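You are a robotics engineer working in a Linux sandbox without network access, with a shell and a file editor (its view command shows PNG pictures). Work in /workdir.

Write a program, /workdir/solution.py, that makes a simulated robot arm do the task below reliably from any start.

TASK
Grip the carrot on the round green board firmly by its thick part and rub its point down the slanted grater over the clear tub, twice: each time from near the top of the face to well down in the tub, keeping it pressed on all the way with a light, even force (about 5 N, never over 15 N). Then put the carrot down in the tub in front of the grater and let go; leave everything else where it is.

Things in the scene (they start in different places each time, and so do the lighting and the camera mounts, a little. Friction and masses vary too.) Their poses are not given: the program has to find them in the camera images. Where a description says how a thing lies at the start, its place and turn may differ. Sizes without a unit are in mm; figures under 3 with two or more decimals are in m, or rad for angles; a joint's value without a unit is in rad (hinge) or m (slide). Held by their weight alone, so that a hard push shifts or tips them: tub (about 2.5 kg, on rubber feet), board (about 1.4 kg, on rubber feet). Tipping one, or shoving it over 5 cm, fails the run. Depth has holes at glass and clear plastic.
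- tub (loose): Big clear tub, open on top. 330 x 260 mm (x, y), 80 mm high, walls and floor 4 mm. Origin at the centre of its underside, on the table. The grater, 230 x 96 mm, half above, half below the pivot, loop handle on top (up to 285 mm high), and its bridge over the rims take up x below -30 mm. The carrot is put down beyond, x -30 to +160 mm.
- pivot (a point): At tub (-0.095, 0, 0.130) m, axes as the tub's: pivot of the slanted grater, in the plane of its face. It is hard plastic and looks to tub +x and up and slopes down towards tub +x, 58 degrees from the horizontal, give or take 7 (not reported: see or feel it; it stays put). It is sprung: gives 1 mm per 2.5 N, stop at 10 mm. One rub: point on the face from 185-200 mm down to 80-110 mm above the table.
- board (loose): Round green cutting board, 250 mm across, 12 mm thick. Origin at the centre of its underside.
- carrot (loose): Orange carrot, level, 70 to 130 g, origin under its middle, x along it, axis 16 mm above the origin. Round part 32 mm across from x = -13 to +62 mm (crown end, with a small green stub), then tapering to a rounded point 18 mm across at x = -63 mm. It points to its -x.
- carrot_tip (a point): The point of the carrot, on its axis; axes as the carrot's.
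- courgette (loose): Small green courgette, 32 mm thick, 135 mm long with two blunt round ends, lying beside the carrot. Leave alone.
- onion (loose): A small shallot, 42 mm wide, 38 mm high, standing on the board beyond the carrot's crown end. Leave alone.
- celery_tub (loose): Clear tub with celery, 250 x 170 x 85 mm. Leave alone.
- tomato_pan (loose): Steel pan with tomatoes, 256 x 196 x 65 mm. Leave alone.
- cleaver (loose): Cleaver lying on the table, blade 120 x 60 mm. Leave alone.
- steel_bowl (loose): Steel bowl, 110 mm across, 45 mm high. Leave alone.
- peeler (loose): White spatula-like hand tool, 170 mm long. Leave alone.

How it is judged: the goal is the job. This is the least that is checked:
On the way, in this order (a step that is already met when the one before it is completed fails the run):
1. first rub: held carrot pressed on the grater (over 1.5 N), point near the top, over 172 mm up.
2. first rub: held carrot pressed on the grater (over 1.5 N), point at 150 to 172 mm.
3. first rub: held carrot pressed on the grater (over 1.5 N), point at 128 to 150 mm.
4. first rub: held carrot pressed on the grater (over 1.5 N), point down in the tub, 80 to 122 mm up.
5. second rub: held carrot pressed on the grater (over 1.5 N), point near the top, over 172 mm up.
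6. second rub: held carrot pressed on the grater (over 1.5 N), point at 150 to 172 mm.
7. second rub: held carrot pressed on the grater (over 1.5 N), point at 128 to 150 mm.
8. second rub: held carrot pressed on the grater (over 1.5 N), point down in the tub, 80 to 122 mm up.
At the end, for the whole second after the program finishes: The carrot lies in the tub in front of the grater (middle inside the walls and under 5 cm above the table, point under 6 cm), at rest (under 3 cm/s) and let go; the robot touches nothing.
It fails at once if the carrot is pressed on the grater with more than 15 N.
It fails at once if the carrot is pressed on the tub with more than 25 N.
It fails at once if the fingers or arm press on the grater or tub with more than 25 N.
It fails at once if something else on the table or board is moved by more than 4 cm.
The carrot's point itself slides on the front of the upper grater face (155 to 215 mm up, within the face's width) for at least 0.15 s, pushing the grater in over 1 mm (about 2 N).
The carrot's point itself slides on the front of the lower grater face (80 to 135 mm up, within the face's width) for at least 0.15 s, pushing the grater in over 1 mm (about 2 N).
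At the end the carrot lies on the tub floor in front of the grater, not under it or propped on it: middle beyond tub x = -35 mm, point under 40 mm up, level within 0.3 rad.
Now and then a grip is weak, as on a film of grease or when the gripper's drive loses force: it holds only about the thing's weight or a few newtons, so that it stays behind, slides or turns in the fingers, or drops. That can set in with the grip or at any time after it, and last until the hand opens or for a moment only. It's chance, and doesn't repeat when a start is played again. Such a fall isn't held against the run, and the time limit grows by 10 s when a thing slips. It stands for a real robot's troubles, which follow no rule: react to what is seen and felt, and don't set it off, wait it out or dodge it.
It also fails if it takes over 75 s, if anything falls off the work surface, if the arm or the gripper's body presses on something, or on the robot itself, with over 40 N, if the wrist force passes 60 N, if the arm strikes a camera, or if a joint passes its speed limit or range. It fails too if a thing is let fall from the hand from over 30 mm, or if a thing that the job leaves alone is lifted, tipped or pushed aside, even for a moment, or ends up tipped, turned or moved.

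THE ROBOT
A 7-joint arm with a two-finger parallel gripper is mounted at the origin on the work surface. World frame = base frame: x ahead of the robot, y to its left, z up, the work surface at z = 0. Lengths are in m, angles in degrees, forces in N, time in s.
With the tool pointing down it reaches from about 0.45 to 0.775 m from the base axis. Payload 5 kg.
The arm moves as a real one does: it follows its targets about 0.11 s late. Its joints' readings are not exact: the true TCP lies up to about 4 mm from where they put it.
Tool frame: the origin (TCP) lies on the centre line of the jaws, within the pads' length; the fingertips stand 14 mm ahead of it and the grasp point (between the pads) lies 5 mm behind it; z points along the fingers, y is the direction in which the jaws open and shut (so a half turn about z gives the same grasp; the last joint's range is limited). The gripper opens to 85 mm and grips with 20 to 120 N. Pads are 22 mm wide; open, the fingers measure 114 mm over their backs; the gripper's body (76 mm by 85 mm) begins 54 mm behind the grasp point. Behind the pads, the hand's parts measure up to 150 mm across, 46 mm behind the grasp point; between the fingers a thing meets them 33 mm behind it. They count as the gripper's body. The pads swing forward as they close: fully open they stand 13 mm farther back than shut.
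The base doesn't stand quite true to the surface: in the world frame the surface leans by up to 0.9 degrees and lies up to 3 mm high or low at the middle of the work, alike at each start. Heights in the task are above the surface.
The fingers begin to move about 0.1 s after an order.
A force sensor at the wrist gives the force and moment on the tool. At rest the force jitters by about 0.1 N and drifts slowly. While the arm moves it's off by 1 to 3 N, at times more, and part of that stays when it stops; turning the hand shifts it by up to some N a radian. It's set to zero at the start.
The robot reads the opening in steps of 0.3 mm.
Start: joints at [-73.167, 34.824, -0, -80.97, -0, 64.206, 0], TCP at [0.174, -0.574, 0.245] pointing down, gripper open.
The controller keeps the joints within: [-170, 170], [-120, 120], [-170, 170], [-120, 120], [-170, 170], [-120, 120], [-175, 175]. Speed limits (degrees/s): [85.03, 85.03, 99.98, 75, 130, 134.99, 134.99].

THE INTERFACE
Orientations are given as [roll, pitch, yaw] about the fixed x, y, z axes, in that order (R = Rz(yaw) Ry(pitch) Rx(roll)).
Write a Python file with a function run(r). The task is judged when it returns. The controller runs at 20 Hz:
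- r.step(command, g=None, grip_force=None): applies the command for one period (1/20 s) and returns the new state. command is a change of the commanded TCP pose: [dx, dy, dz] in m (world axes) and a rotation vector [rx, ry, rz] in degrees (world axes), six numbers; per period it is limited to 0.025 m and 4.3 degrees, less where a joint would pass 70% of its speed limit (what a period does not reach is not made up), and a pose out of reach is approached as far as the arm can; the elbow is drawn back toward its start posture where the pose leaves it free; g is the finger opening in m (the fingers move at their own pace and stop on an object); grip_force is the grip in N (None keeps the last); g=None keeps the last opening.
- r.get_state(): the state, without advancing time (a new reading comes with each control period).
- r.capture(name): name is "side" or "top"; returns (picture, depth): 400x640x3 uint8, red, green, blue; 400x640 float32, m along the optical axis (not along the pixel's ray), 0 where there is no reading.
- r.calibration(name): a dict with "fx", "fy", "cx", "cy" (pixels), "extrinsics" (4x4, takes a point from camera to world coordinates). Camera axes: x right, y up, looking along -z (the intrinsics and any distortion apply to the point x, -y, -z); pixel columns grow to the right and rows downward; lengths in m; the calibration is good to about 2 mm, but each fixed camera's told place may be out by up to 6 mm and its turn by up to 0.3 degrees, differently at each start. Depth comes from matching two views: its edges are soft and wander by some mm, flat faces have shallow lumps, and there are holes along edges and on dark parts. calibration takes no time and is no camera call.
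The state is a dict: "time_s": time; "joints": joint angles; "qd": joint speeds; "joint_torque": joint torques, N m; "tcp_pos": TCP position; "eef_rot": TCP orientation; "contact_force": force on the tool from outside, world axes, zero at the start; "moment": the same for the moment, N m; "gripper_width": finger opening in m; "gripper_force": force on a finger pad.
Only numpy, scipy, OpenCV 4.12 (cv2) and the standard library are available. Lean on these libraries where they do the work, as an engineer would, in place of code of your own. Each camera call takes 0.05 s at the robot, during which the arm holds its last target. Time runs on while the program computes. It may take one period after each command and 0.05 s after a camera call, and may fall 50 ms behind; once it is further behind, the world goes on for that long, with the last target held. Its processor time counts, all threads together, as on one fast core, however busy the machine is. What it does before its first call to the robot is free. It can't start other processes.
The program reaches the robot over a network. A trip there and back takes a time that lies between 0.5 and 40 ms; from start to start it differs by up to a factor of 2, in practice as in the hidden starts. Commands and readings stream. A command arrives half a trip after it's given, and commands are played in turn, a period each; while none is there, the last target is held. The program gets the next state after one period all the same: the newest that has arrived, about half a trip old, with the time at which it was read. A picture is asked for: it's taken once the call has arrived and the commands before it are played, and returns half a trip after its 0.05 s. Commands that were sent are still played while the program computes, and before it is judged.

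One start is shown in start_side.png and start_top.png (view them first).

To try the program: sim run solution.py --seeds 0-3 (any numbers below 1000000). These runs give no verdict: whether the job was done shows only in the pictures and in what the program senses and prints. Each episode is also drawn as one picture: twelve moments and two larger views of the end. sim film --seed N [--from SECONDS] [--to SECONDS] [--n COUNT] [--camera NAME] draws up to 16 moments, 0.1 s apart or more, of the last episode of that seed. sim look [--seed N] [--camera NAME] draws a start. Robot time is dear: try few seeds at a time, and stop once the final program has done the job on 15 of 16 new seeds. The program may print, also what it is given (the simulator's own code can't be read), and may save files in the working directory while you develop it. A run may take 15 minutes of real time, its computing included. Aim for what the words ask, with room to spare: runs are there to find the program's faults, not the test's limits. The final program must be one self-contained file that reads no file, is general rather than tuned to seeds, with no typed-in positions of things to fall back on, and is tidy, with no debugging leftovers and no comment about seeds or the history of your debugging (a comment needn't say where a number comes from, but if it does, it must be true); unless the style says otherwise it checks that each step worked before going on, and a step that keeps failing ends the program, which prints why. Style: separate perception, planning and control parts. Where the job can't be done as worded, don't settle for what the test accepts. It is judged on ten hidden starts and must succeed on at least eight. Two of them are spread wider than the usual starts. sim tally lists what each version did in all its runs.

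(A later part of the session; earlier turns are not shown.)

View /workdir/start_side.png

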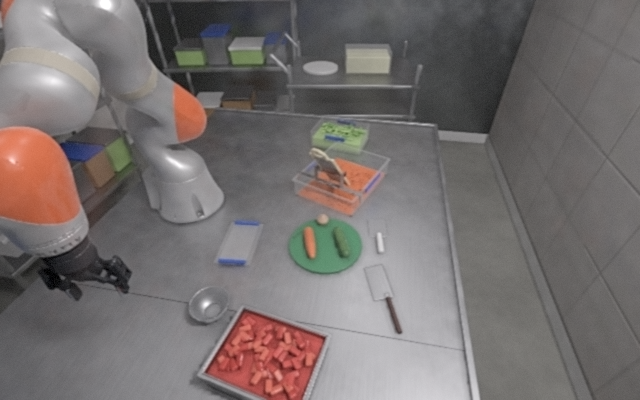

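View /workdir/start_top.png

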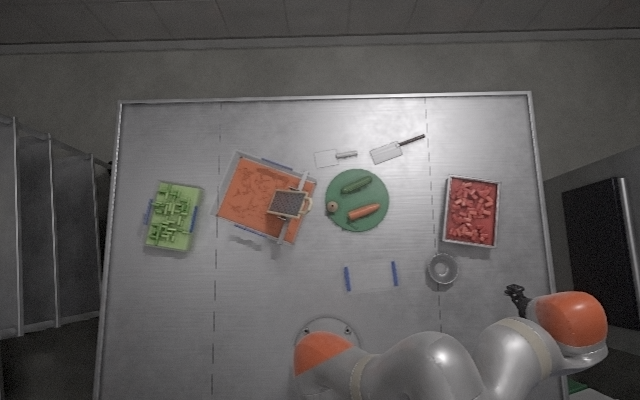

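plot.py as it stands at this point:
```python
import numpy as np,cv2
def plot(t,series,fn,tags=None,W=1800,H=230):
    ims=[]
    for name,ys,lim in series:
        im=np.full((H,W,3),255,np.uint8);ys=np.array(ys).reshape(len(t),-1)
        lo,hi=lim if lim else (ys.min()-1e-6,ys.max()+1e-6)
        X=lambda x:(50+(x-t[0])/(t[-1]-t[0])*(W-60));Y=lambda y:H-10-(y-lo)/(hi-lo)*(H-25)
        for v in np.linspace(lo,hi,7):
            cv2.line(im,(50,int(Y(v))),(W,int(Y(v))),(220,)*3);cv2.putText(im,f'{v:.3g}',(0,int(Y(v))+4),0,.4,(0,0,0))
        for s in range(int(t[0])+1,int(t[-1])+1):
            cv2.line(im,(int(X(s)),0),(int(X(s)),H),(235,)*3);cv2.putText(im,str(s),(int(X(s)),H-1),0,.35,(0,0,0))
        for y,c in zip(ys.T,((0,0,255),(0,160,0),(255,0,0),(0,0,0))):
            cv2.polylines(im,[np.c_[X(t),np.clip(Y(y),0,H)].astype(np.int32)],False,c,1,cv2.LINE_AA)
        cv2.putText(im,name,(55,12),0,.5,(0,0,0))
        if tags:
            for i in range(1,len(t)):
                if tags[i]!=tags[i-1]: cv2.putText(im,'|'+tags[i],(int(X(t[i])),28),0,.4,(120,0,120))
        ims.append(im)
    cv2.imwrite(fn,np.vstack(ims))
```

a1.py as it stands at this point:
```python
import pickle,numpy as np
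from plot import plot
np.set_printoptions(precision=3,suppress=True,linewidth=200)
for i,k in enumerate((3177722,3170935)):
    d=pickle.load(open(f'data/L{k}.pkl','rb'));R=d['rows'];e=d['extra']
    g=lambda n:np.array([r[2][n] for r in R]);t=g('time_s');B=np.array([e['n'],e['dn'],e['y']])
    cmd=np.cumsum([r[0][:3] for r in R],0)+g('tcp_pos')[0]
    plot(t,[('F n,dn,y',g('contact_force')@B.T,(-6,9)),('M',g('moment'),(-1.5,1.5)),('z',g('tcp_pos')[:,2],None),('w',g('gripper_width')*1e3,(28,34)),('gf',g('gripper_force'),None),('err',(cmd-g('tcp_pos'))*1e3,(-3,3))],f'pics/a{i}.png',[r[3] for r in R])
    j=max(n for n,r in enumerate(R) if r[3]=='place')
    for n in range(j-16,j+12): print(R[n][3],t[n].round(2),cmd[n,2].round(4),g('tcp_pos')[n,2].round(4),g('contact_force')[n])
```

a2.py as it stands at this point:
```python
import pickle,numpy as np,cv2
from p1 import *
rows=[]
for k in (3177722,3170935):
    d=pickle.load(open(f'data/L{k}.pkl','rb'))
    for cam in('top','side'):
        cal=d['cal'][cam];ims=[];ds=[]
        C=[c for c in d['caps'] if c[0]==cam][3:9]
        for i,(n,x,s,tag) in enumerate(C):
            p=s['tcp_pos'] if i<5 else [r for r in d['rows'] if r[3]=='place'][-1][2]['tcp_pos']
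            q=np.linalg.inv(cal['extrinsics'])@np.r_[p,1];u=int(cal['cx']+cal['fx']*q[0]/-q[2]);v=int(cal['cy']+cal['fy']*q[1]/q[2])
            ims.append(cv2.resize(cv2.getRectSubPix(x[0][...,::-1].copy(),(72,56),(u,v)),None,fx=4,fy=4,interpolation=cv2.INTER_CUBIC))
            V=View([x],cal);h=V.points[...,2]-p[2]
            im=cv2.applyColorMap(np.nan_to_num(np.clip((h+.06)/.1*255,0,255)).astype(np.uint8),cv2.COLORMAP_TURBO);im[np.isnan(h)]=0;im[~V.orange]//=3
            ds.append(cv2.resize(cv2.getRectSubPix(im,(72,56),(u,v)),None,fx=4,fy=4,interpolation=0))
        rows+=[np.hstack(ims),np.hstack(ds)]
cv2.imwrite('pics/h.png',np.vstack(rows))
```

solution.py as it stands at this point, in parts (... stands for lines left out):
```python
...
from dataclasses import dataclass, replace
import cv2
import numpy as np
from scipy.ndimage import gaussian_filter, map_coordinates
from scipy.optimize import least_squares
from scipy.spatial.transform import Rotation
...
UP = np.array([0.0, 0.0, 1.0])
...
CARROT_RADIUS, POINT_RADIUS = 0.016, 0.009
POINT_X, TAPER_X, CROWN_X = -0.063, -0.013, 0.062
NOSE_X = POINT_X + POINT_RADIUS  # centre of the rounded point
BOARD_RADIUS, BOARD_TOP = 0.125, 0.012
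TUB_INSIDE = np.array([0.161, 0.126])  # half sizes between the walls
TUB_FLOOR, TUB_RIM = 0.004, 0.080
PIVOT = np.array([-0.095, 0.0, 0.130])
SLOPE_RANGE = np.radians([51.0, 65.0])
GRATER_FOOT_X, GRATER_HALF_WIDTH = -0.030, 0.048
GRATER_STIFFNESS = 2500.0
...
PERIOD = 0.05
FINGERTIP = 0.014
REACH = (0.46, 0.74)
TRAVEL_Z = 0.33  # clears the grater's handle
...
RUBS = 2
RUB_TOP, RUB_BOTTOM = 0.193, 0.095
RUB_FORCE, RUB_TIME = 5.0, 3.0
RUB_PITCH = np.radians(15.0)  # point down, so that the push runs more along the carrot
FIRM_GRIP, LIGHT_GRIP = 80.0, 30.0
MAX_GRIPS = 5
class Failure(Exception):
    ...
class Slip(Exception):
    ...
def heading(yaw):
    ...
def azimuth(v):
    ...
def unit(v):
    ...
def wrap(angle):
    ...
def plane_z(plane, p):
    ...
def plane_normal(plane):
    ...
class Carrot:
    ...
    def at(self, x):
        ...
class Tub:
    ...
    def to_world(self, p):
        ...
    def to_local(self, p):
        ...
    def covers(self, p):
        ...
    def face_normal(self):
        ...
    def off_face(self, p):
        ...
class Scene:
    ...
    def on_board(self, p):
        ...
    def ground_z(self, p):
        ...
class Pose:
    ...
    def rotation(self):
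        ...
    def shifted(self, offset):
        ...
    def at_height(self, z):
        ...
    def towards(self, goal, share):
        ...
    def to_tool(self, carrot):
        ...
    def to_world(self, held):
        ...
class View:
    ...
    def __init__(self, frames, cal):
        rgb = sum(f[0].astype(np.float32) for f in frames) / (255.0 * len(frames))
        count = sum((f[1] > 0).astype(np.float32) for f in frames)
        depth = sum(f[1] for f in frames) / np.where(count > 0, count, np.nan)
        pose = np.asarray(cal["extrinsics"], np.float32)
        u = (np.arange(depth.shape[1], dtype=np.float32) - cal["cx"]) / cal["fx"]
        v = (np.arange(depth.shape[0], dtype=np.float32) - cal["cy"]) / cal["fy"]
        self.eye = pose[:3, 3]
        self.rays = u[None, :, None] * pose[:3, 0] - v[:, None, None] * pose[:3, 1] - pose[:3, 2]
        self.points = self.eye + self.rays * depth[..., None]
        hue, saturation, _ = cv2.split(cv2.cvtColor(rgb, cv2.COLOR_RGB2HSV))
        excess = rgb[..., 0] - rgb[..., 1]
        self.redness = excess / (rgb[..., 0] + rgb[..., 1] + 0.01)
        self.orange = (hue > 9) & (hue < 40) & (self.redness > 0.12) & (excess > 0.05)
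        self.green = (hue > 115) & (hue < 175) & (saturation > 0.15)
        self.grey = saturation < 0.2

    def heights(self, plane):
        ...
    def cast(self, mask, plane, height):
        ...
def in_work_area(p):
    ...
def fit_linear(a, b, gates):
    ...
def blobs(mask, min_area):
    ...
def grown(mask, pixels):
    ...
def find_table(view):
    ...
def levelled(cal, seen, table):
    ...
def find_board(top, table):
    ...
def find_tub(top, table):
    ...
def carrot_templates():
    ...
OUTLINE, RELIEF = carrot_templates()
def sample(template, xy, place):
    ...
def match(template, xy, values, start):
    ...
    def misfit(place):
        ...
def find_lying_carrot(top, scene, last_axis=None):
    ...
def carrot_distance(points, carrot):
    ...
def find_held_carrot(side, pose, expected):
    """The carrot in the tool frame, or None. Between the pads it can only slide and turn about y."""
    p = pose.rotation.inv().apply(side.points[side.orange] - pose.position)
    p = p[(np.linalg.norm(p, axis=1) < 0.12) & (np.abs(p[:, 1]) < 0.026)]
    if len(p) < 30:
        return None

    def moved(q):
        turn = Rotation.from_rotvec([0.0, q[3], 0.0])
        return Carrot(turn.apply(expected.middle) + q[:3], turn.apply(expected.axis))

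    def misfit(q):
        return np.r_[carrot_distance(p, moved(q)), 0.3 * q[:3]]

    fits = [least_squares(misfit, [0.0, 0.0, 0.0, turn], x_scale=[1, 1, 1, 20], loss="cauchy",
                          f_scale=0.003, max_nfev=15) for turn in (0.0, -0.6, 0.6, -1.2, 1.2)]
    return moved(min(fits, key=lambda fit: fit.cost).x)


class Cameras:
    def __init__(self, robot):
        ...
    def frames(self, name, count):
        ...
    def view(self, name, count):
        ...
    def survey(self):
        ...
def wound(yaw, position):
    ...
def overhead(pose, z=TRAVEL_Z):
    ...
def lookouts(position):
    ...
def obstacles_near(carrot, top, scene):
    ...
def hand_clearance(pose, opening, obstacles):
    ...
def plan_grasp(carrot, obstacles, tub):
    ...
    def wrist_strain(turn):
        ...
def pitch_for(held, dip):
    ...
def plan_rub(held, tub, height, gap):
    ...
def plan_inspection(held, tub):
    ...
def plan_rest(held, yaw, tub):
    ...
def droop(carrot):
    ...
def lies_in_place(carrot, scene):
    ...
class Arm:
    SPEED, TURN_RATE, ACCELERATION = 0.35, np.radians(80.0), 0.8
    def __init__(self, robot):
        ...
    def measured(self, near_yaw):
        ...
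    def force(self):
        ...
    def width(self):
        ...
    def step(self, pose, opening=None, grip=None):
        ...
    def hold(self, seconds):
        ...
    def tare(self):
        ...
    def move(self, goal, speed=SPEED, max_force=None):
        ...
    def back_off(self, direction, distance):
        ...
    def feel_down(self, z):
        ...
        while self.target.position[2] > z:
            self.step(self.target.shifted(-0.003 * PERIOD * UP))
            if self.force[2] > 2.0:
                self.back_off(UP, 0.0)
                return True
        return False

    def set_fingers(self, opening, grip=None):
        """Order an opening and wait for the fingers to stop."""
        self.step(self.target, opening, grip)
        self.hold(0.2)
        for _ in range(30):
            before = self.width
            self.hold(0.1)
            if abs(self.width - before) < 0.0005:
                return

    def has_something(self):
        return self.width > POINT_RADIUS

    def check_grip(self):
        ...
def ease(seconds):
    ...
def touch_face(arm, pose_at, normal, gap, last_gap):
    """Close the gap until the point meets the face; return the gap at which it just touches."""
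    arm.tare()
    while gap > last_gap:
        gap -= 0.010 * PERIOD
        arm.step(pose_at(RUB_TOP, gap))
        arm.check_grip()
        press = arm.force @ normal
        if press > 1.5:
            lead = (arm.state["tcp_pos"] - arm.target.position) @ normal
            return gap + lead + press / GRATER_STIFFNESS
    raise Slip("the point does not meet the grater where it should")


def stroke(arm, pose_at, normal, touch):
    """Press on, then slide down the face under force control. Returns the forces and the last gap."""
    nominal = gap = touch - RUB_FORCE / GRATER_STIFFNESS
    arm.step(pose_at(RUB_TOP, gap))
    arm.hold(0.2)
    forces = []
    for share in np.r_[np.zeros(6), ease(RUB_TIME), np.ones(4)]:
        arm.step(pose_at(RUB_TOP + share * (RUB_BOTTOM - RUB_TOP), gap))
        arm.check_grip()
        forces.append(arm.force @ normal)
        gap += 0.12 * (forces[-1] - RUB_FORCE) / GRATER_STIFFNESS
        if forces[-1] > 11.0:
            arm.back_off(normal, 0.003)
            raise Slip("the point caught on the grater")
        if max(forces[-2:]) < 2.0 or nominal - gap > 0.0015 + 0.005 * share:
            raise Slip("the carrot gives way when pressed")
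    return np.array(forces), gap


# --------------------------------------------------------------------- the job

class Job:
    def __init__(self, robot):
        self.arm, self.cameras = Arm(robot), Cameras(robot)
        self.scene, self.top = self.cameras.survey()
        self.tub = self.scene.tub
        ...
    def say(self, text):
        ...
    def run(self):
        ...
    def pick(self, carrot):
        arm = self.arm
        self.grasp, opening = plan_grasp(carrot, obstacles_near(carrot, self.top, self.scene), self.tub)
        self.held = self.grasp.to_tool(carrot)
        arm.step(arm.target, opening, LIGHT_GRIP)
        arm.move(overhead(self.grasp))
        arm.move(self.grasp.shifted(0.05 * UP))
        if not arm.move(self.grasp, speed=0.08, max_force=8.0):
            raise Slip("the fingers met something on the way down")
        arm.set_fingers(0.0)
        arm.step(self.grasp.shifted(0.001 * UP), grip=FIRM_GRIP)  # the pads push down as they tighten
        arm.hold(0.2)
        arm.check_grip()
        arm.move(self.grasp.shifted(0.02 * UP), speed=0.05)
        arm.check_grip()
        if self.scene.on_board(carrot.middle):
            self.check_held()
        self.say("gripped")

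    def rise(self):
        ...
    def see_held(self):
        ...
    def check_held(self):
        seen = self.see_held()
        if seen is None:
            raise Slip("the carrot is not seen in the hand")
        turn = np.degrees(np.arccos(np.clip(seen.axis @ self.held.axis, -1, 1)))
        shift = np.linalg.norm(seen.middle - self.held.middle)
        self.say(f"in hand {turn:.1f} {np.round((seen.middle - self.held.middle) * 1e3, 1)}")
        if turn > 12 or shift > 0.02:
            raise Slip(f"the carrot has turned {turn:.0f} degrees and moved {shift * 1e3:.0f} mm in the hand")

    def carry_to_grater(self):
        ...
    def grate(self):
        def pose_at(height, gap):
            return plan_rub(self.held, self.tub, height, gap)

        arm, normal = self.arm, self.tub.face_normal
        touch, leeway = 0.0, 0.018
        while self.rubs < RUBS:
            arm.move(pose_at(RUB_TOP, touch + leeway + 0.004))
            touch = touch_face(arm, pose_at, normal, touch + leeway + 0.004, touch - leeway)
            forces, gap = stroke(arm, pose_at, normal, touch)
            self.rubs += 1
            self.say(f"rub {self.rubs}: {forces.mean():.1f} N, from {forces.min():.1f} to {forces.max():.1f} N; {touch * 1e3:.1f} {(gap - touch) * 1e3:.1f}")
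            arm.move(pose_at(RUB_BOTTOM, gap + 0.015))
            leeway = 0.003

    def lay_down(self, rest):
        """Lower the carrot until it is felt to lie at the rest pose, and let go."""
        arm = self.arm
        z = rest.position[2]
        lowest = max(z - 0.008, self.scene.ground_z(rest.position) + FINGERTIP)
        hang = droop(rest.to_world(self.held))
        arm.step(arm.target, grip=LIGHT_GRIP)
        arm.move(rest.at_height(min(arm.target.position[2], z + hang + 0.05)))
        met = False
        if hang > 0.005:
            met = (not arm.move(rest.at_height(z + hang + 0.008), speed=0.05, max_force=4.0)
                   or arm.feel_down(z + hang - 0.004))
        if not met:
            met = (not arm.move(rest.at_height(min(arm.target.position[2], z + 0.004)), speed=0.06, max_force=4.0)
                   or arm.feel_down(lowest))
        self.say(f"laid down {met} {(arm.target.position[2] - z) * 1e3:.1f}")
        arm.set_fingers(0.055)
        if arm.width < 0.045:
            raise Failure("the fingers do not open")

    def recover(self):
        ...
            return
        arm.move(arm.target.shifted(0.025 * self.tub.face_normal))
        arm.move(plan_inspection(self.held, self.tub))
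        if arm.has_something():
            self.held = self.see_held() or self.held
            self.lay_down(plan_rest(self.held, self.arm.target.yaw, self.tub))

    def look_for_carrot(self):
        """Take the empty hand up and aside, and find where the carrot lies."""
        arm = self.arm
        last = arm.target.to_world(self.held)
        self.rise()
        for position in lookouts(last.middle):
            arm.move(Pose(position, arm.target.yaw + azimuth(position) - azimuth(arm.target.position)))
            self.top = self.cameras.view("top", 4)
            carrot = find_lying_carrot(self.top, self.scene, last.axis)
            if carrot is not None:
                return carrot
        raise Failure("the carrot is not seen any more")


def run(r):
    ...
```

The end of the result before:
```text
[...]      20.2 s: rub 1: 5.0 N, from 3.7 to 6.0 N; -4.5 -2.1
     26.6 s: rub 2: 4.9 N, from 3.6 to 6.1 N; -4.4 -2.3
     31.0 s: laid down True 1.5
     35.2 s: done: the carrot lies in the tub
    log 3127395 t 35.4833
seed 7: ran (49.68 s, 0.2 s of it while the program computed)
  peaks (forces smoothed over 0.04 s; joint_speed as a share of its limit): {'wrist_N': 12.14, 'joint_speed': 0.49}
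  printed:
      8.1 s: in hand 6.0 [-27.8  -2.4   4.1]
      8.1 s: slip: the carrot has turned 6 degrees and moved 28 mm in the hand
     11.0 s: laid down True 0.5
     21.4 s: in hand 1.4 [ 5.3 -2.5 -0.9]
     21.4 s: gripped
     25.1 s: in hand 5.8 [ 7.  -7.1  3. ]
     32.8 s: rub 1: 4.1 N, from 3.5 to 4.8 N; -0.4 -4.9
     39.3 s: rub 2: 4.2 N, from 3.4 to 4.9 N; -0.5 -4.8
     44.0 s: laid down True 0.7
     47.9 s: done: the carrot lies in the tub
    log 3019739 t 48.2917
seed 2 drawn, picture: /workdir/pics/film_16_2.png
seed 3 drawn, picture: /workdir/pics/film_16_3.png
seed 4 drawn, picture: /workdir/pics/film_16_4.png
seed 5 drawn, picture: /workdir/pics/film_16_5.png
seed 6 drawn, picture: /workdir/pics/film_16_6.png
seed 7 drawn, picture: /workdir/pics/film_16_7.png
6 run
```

```bash
cd /workdir; cat > a3.py <<'E'
import pickle,numpy as np,sys
from plot import plot
d=pickle.load(open(f'data/L{sys.argv[1]}.pkl','rb'));R=d['rows']
if len(sys.argv)>2: R=[r for r in R if float(sys.argv[2])<r[2]['time_s']<float(sys.argv[3])]
g=lambda n:np.array([r[2][n] for r in R]);t=g('time_s')
plot(t,[('F',g('contact_force'),(-9,15)),('M',g('moment'),(-1,1)),('z',g('tcp_pos')[:,2],None),('w',g('gripper_width')*1e3,(24,36)),('gf',g('gripper_force'),None)],f'pics/a{sys.argv[1]}.png',H=200)
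E
python3 a3.py 3338333; python3 a3.py 3019739
cat > a4.py <<'E'
import pickle,numpy as np,cv2,sys
rows=[]
for k in sys.argv[1:]:
    d=pickle.load(open(f'data/L{k}.pkl','rb'));cal=d['cal']['side'];ims=[]
    for n,x,s,tag in [c for c in d['caps'] if c[0]=='side'][1::2][:6]:
        q=np.linalg.inv(cal['extrinsics'])@np.r_[s['tcp_pos'],1];u=int(cal['cx']+cal['fx']*q[0]/-q[2]);v=int(cal['cy']+cal['fy']*q[1]/q[2])
        im=cv2.resize(cv2.getRectSubPix(x[0][...,::-1].copy(),(72,64),(u,v)),None,fx=4,fy=4,interpolation=cv2.INTER_CUBIC)
        cv2.putText(im,f"{k} {s['time_s']:.1f}",(3,14),0,.5,(0,255,255));ims.append(im)
    rows.append(np.hstack(ims+[np.zeros((256,288,3),np.uint8)]*(6-len(ims))))
cv2.imwrite('pics/h.png',np.vstack(rows))
E
python3 a4.py 3019739 3338333 3438896 3127395
```

View /workdir/pics/a3338333.png

View /workdir/pics/a3019739.png

View /workdir/pics/h.png

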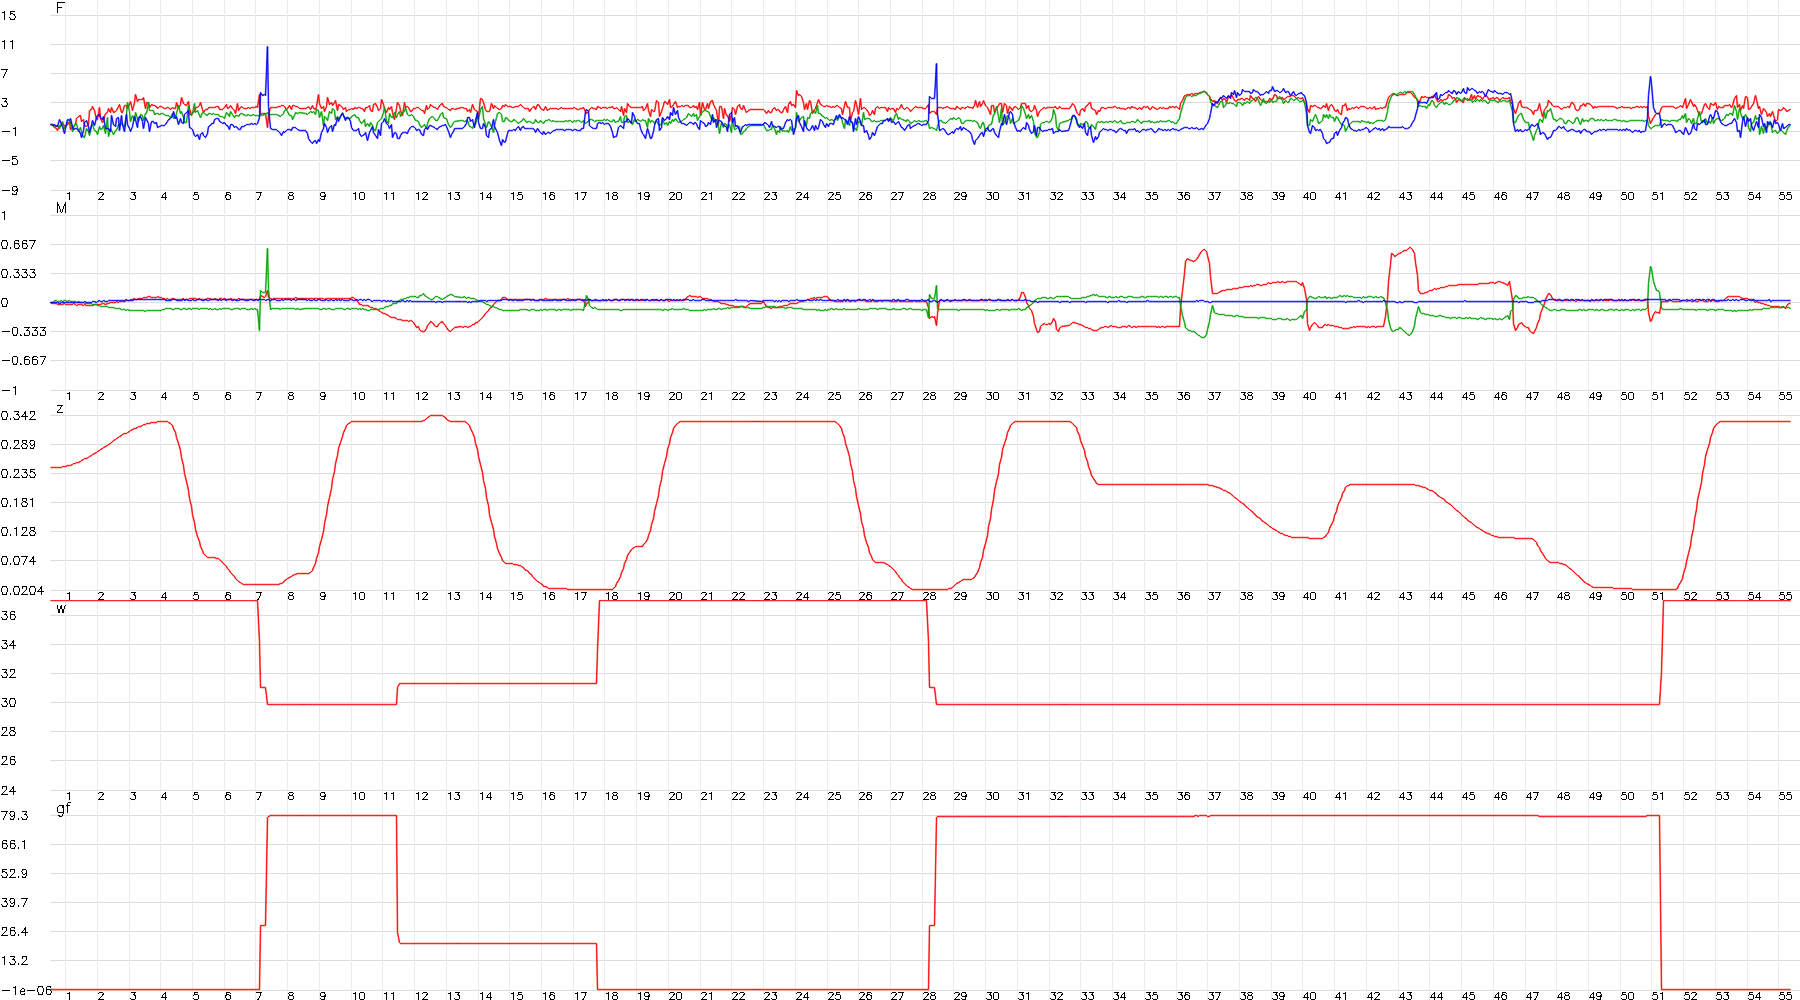

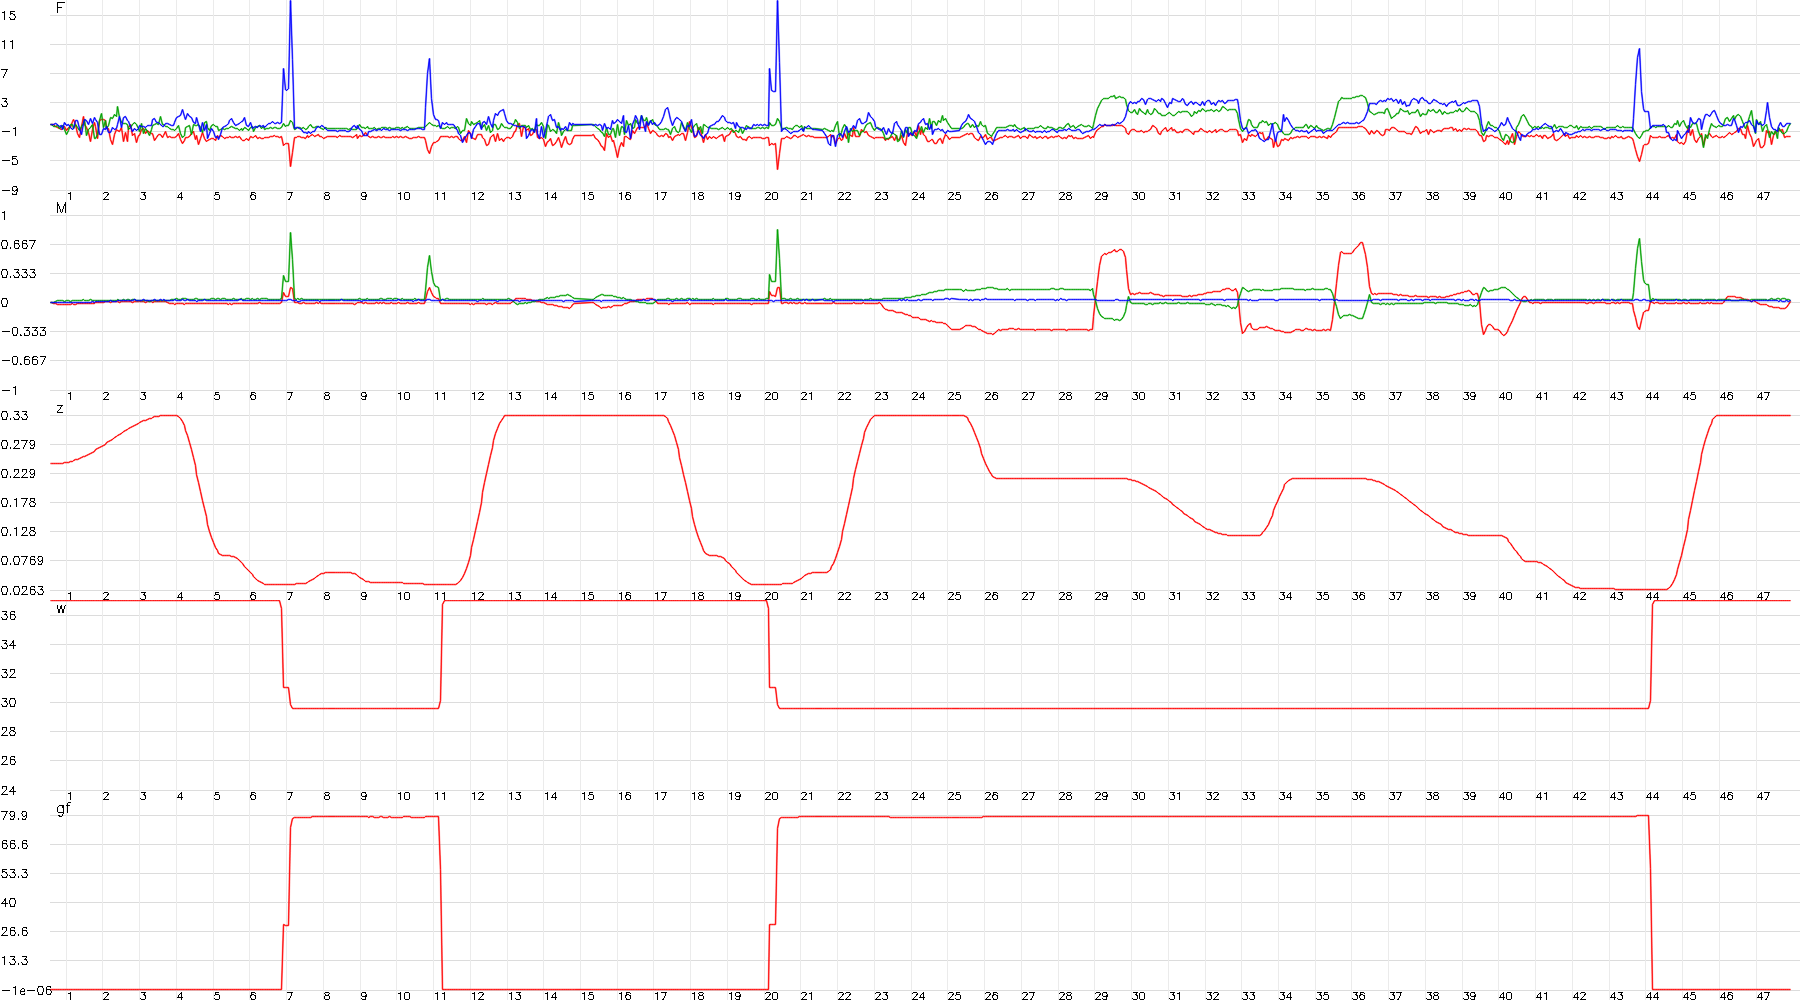

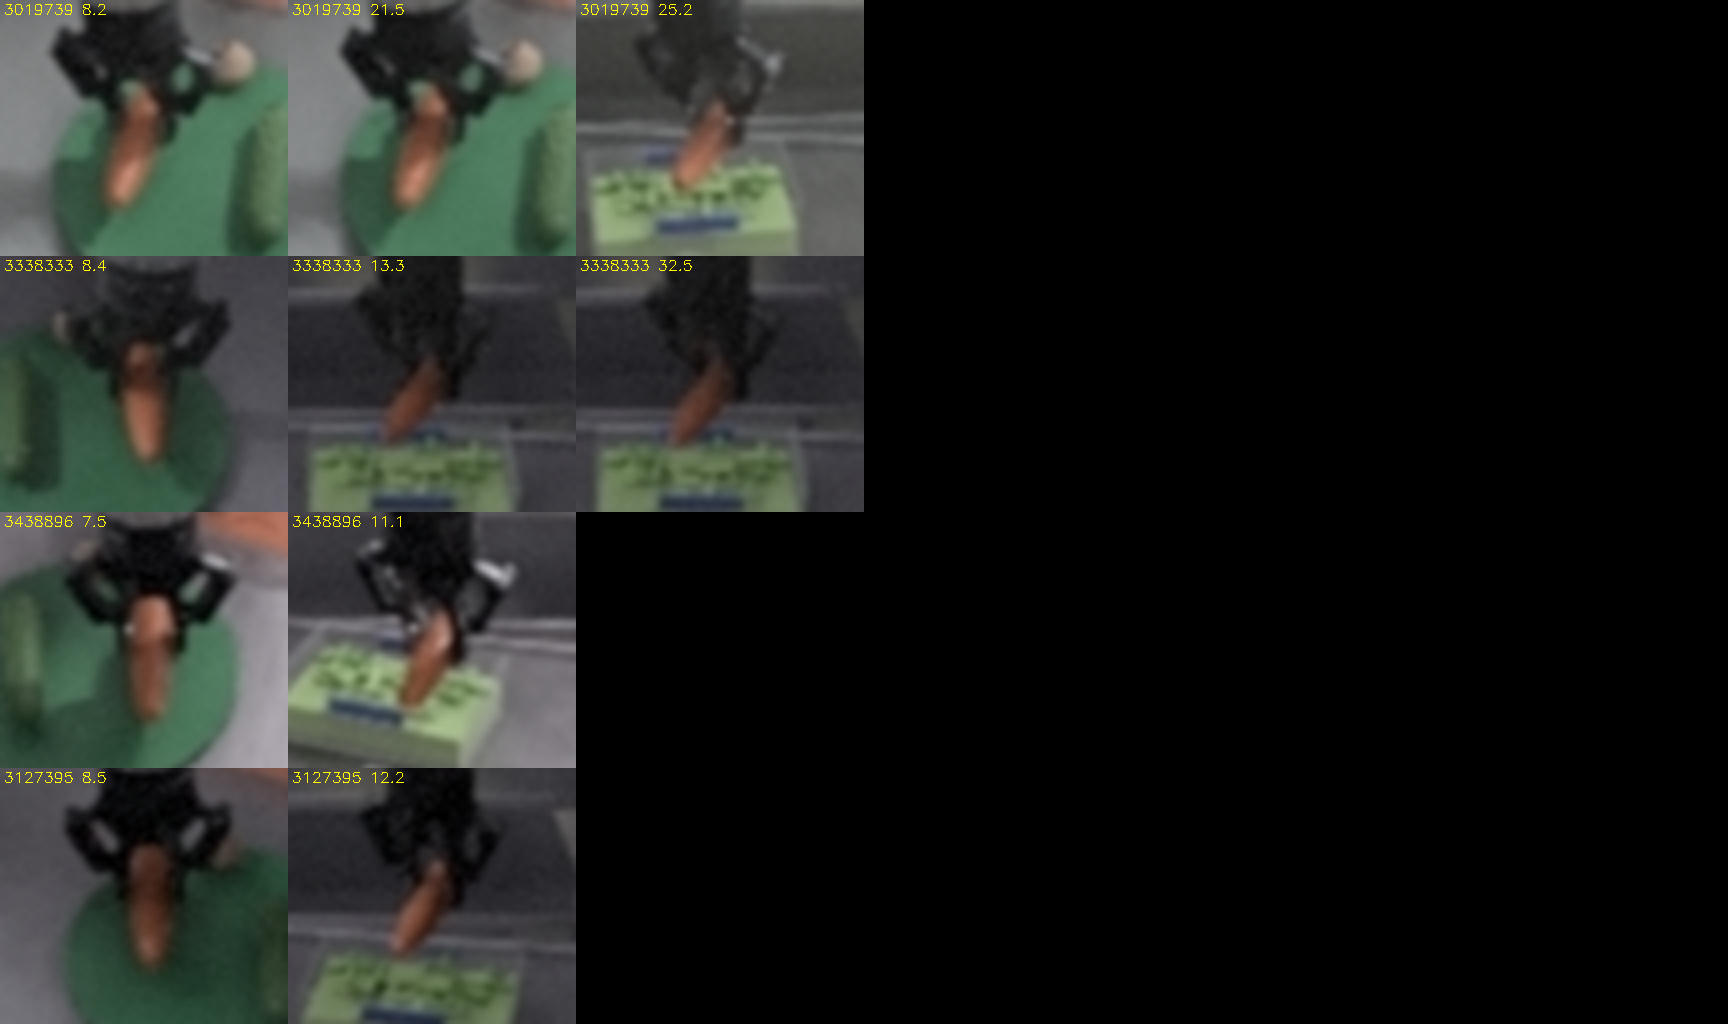

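```bash
cd /workdir; python3 - <<'E'
s=open('solution.py').read()
s=s.replace('''    return moved(min(fits, key=lambda fit: fit.cost).x)
''','''    carrot = moved(min(fits, key=lambda fit: fit.cost).x)
    # The skin says little about a slide along the axis; where the carrot ends says more.
    along = (p[np.abs(carrot_distance(p, carrot)) < 0.008] - carrot.middle) @ carrot.axis
    if len(along) < 20:
        return None
    return Carrot(carrot.at(np.percentile(along, 2) - (POINT_X + 0.005)), carrot.axis)
''').replace("0.3 * q[:3]]","0.3 * q[:3]]")
open('solution.py','w').write(s)
E
cat > t4.py <<'E'
from solution import *
import pickle,glob
np.set_printoptions(precision=1,suppress=True,linewidth=200)
for f in sorted(glob.glob('data/L*.pkl')):
    d=pickle.load(open(f,'rb'));C=[c for c in d['caps'] if c[0]=='side'][1:]
    out=[]
    for n,x,s,tag in C:
        if s['gripper_width']>.04 or tag=='dry':continue
        e=np.radians(s['eef_rot']);pose=Pose(s['tcp_pos'],e[2],e[1]);w=np.sign(np.sin(e[2]))
        ex=Carrot(np.array([-.015*w,0,.004]),np.array([w,0,0.]));v=View([x],d['cal']['side'])
        c=find_held_carrot(v,pose,ex);p=v.points[v.orange];n=(np.linalg.norm(p-s['tcp_pos'],axis=1)<.12).sum()
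        out.append(f"{n}:{np.degrees(np.arcsin(c.axis[2])):.0f} {((c.middle-ex.middle)*1e3*[w,1,1]).round().astype(int)}")
    print(f[5:],' | '.join(out))
E
python3 t4.py
```

```text
L3019739.pkl 211:-6 [ 2 -2  0] | 212:0 [ 3 -2 -1] | 211:-0 [ 3 -3 -1] | 211:-3 [ 2 -2 -3] | 133:6 [ 4 -7  1] | 142:6 [ 3 -7  1]
L3127395.pkl 252:1 [ 9  2 -1] | 249:1 [ 9  2 -1] | 153:4 [ 6 -3  2] | 153:0 [ 4 -3  0]
L3149152.pkl 239:2 [ 3 10  1] | 243:2 [2 8 2] | 130:-5 [6 1 2] | 129:1 [6 4 2]
L3170935.pkl 249:-2 [ 2 -1 -4] | 355:0 [-2  2 -3] | 187:2 [-5 -2 -3]
L3177722.pkl 214:-1 [ 0 -1  0] | 255:1 [-2  0  1] | 120:3 [-1  0  2]
L3209992.pkl 212:-1 [ 2 -1 -2] | 216:-1 [ 2 -1 -2] | 124:3 [ 1 -8 -3] | 130:1 [ 4 -6 -3]
L3338333.pkl 224:-0 [ 0 -3 -3] | 228:2 [ 0 -2 -3] | 134:-0 [-1 -2 -4] | 122:1 [ 3 -3 -5] | 125:3 [-4 -3 -2] | 125:1 [-3 -4 -3]
L3438896.pkl 266:-1 [ 6 -4  3] | 260:-1 [ 6 -3  3] | 170:2 [ 8 -3  6] | 174:0 [ 8 -3  6]
```

```bash
cd /workdir; python3 - <<'E'
s=open('solution.py').read()
def rep(a,b):
    global s
    assert s.count(a)==1,a
    s=s.replace(a,b)
rep('''        excess = rgb[..., 0] - rgb[..., 1]
        self.redness = excess / (rgb[..., 0] + rgb[..., 1] + 0.01)
        self.orange = (hue > 9) & (hue < 40) & (self.redness > 0.12) & (excess > 0.05)
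''','''        self.red_excess = rgb[..., 0] - rgb[..., 1]
        self.redness = self.red_excess / (rgb[..., 0] + rgb[..., 1] + 0.01)
        self.orange = (hue > 9) & (hue < 40) & (self.redness > 0.12)
''')
rep('''    p = p[(np.linalg.norm(p, axis=1) < 0.12) & (np.abs(p[:, 1]) < 0.026)]
    if len(p) < 30:
        return None
''','''    near = (np.linalg.norm(p, axis=1) < 0.12) & (np.abs(p[:, 1]) < 0.026)
    if near.sum() < 30:
        return None
    excess = side.red_excess[side.orange][near]
    p = p[near][excess > 0.35 * np.percentile(excess, 90)]  # its colour bleeds onto the black fingers
''')
rep('''    return Carrot(carrot.at(np.percentile(along, 2) - (POINT_X + 0.005)), carrot.axis)
''','''    middle = carrot.at(np.percentile(along, 2) - (POINT_X + 0.006))
    return Carrot(middle * [1, 0, 1], carrot.axis)
''')
a=s.index('def stroke(');b=s.index('# --------------------------------------------------------------------- the job')
s=s[:a]+'''def stroke(arm, pose_at, normal, touch, lean):
    """Press on, then slide down the face under force control.

    lean is how much the gap must change over the stroke, for the face's true slope differs from
    the one seen. Returns the forces felt and the lean that this stroke took.
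    """
    first = gap = touch - RUB_FORCE / GRATER_STIFFNESS
    arm.step(pose_at(RUB_TOP, gap))
    arm.hold(0.2)
    forces = []
    shares = np.r_[np.zeros(6), ease(RUB_TIME), np.ones(4)]
    for share, advance in zip(shares, np.diff(shares, prepend=0.0)):
        gap += lean * advance
        arm.step(pose_at(RUB_TOP + share * (RUB_BOTTOM - RUB_TOP), gap))
        arm.check_grip()
        forces.append(arm.force @ normal)
        too_deep = (forces[-1] - RUB_FORCE) / GRATER_STIFFNESS
        gap += 0.14 * too_deep
        lean += 10.0 * too_deep * advance
        if forces[-1] > 11.0:
            arm.back_off(normal, 0.003)
            raise Slip("the point caught on the grater")
        if max(forces[-2:]) < 2.0 or first - gap > 0.0015 + 0.006 * share:
            raise Slip("the carrot gives way when pressed")
    return np.array(forces), gap - first


'''+s[b:]
rep("if press > 1.5:","if press > 2.0:")
rep('''        touch, leeway = 0.0, 0.018
''','''        touch, lean, leeway = 0.0, 0.0, 0.018
''')
rep("forces, gap = stroke(arm, pose_at, normal, touch)","forces, lean = stroke(arm, pose_at, normal, touch, lean)")
rep("{(gap - touch) * 1e3:.1f}","{lean * 1e3:.1f}")
rep("pose_at(RUB_BOTTOM, gap + 0.015)","pose_at(RUB_BOTTOM, touch + lean + 0.012)")
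rep('''        arm.step(self.grasp.shifted(0.001 * UP), grip=FIRM_GRIP)  # the pads push down as they tighten
        arm.hold(0.2)
''','''        arm.move(self.grasp.shifted(0.001 * UP))  # the pads swing down as they tighten
        arm.step(arm.target, grip=FIRM_GRIP)
        arm.hold(0.2)
''')
a=s.index('    def lay_down(');b=s.index('    def look_for_carrot')
s=s[:a]+'''    def lay_down(self, rest, doubt=0.006):
        """Lower the carrot until the ground is felt, within doubt of the rest pose, and let go."""
        arm = self.arm
        z = rest.position[2]
        hang = droop(rest.to_world(self.held))
        arm.move(rest.at_height(min(arm.target.position[2], z + hang + doubt + 0.02)))
        # A carrot that hangs askew meets the ground early; if loosely held, it then turns level.
        if hang < doubt or not arm.lower(z + hang + doubt, z + hang - doubt / 2):
            arm.lower(z + doubt, self.scene.ground_z(rest.position) + FINGERTIP - 0.005)
        self.say(f"laid down {hang * 1e3:.1f} {(arm.target.position[2] - z) * 1e3:.1f}")
        arm.set_fingers(0.055)
        if arm.width < 0.045:
            raise Failure("the fingers do not open")

    def recover(self):
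        """Put down whatever is still in the hand, so that it can be gripped afresh."""
        arm = self.arm
        if not arm.has_something():
            return
        over_start = np.linalg.norm((arm.target.position - self.grasp.position)[:2]) < 0.002
        if over_start and arm.target.position[2] < 0.1:
            self.lay_down(self.grasp)
            return
        if not over_start and arm.target.position[2] < TRAVEL_Z - 0.01:
            arm.move(arm.target.shifted(0.025 * self.tub.face_normal))
        if not over_start:
            arm.move(plan_inspection(self.held, self.tub))
        if arm.has_something():
            self.held = self.see_held() or self.held
            self.lay_down(self.grasp if over_start else plan_rest(self.held, arm.target.yaw, self.tub), 0.012)

'''+s[b:]
rep("return self.width > POINT_RADIUS","return POINT_RADIUS < self.width < 2.5 * CARROT_RADIUS")
rep('''    def set_fingers(''','''    def lower(self, quick_z, slow_z):
        """Go down quickly to one height and creep on to the other. True if something was met."""
        while self.target.position[2] > quick_z + 0.001:
            stopped = not self.move(self.target.at_height(quick_z), speed=0.04, max_force=5.0)
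            if stopped and self.feel_down(self.target.position[2] - 0.005):
                return True
        return self.feel_down(slow_z)

    def set_fingers(''')
rep("shift > 0.02:","shift > 0.018:")
open('solution.py','w').write(s)
E
python3 t4.py; cat solution.py logger.py > x2.py; sim run x2.py --seeds 8-15 | grep -v drawn
```

```text
L3019739.pkl 215:-6 [1 0 0] | 216:1 [ 2  0 -1] | 218:0 [ 2  0 -1] | 218:-3 [ 1  0 -3] | 134:7 [3 0 2] | 144:6 [2 0 1]
L3127395.pkl 279:1 [ 8  0 -1] | 283:1 [ 8  0 -1] | 159:4 [5 0 2] | 155:0 [3 0 0]
L3149152.pkl 255:2 [2 0 1] | 259:2 [1 0 2] | 143:-4 [5 0 2] | 133:2 [5 0 3]
L3170935.pkl 266:-2 [ 1  0 -4] | 371:0 [-3  0 -3] | 195:2 [-7  0 -2]
L3177722.pkl 232:-1 [-1  0  0] | 258:1 [-4  0  1] | 125:3 [-2  0  2]
L3209992.pkl 224:-0 [ 1  0 -2] | 228:-0 [ 1  0 -2] | 125:3 [ 0  0 -3] | 133:1 [ 3  0 -3]
L3338333.pkl 249:0 [-1  0 -3] | 252:2 [-1  0 -3] | 156:-0 [-2  0 -4] | 136:2 [ 2  0 -5] | 142:3 [-5  0 -2] | 138:1 [-4  0 -3]
L3438896.pkl 284:-1 [5 0 3] | 281:-1 [5 0 4] | 172:2 [7 0 6] | 176:1 [7 0 6]
seed 8: ran (36.87 s, 0.15 s of it while the program computed)
  peaks (forces smoothed over 0.04 s; joint_speed as a share of its limit): {'wrist_N': 7.77, 'joint_speed': 0.46}
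  printed:
      8.3 s: in hand 2.7 [ 1.  -0.  -0.3]
      8.3 s: gripped
     12.5 s: in hand 0.2 [ 0.7 -0.  -1. ]
     20.3 s: rub 1: 4.9 N, from 3.9 to 5.8 N; -1.5 -0.5
     26.8 s: rub 2: 5.0 N, from 3.9 to 6.1 N; -1.6 -0.4
     31.3 s: laid down 0.0 1.7
     35.2 s: done: the carrot lies in the tub
    log 3171372 t 35.5583
seed 9: ran (36.68 s, 0.17 s of it while the program computed)
  peaks (forces smoothed over 0.04 s; joint_speed as a share of its limit): {'wrist_N': 6.01, 'joint_speed': 0.43}
  printed:
      8.4 s: in hand 1.4 [ 2.3 -0.   2.3]
      8.4 s: gripped
     11.8 s: in hand 0.5 [-1.  -0.  -0.2]
     19.3 s: rub 1: 4.9 N, from 4.0 to 6.0 N; 0.6 -0.7
     25.8 s: rub 2: 5.0 N, from 3.8 to 5.8 N; 0.5 -0.6
     31.0 s: laid down 0.0 -0.3
     35.0 s: done: the carrot lies in the tub
    log 3318679 t 35.2917
seed 10: ran (71.15 s, 0.29 s of it while the program computed)
  peaks (forces smoothed over 0.04 s; joint_speed as a share of its limit): {'wrist_N': 10.89, 'joint_speed': 0.37}
  printed:
      8.7 s: slip: the carrot is not seen in the hand
     12.3 s: laid down 0.0 0.6
     22.8 s: slip: the carrot is not seen in the hand
     26.4 s: laid down 0.0 0.5
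     36.0 s: slip: the grip is only 10 N
     37.5 s: laid down 0.0 -0.9
     47.9 s: slip: the carrot is not seen in the hand
     51.5 s: laid down 0.0 0.5
     62.0 s: slip: the carrot is not seen in the hand
     65.6 s: laid down 0.0 0.4
    stopped: the job is not done after 5 grips
    log 3134856 t 69.6917
seed 11: ran (37.51 s, 0.18 s of it while the program computed)
  peaks (forces smoothed over 0.04 s; joint_speed as a share of its limit): {'wrist_N': 9.54, 'joint_speed': 0.5}
  printed:
      8.6 s: in hand 1.1 [ 1.6  0.  -0.8]
      8.6 s: gripped
     12.5 s: in hand 0.7 [-0.3  0.  -0.5]
     20.3 s: rub 1: 5.2 N, from 4.0 to 6.6 N; -1.3 1.4
     26.8 s: rub 2: 5.0 N, from 3.9 to 6.5 N; -1.0 1.2
     31.9 s: laid down 0.0 0.0
     35.8 s: done: the carrot lies in the tub
    log 3285176 t 36.1083
seed 12: ran (36.87 s, 0.15 s of it while the program computed)
  peaks (forces smoothed over 0.04 s; joint_speed as a share of its limit): {'wrist_N': 5.39, 'joint_speed': 0.51}
  printed:
      8.7 s: in hand 0.4 [-5.7 -0.   0.2]
      8.7 s: gripped
     12.2 s: in hand 0.5 [-10.2  -0.    0.3]
     19.6 s: rub 1: 4.7 N, from 3.7 to 5.5 N; 1.5 -2.3
     26.2 s: rub 2: 5.0 N, from 3.9 to 6.3 N; 1.4 -2.3
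     31.1 s: laid down 0.0 0.4
     35.2 s: done: the carrot lies in the tub
    log 3254179 t 35.5
seed 13: ran (39.06 s, 0.14 s of it while the program computed)
  peaks (forces smoothed over 0.04 s; joint_speed as a share of its limit): {'wrist_N': 6.37, 'joint_speed': 0.63}
  printed:
      8.8 s: in hand 2.1 [-4.1 -0.   0.8]
      8.8 s: gripped
     13.0 s: in hand 1.7 [-5.8 -0.  -0. ]
     21.1 s: rub 1: 4.6 N, from 3.7 to 5.5 N; -4.5 -2.4
     27.6 s: rub 2: 5.1 N, from 3.9 to 6.2 N; -4.7 -2.2
     32.4 s: laid down 0.0 0.8
     37.4 s: done: the carrot lies in the tub
    log 3412344 t 37.6917
seed 14: ran (36.8 s, 0.17 s of it while the program computed)
  peaks (forces smoothed over 0.04 s; joint_speed as a share of its limit): {'wrist_N': 5.47, 'joint_speed': 0.41}
  printed:
      8.3 s: in hand 1.4 [-5.6 -0.   0.5]
      8.3 s: gripped
     12.4 s: in hand 1.6 [-3.5 -0.  -1.2]
     19.9 s: rub 1: 4.5 N, from 3.8 to 5.2 N; 1.7 -3.4
     26.4 s: rub 2: 5.0 N, from 4.2 to 6.0 N; 1.6 -3.3
     31.1 s: laid down 0.0 1.1
     35.1 s: done: the carrot lies in the tub
    log 3463325 t 35.4417
seed 15: ran (37.53 s, 0.13 s of it while the program computed)
  peaks (forces smoothed over 0.04 s; joint_speed as a share of its limit): {'wrist_N': 6.18, 'joint_speed': 0.62}
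  printed:
      8.9 s: in hand 0.3 [-0.2 -0.   0.2]
      8.9 s: gripped
     13.2 s: in hand 3.4 [ 4.2 -0.   3.2]
     20.8 s: rub 1: 4.5 N, from 3.6 to 5.4 N; 0.2 -3.0
     27.3 s: rub 2: 5.0 N, from 3.8 to 6.0 N; 0.2 -3.0
     31.7 s: laid down 0.0 1.8
     35.9 s: done: the carrot lies in the tub
    log 3468374 t 36.1667
8 run
```

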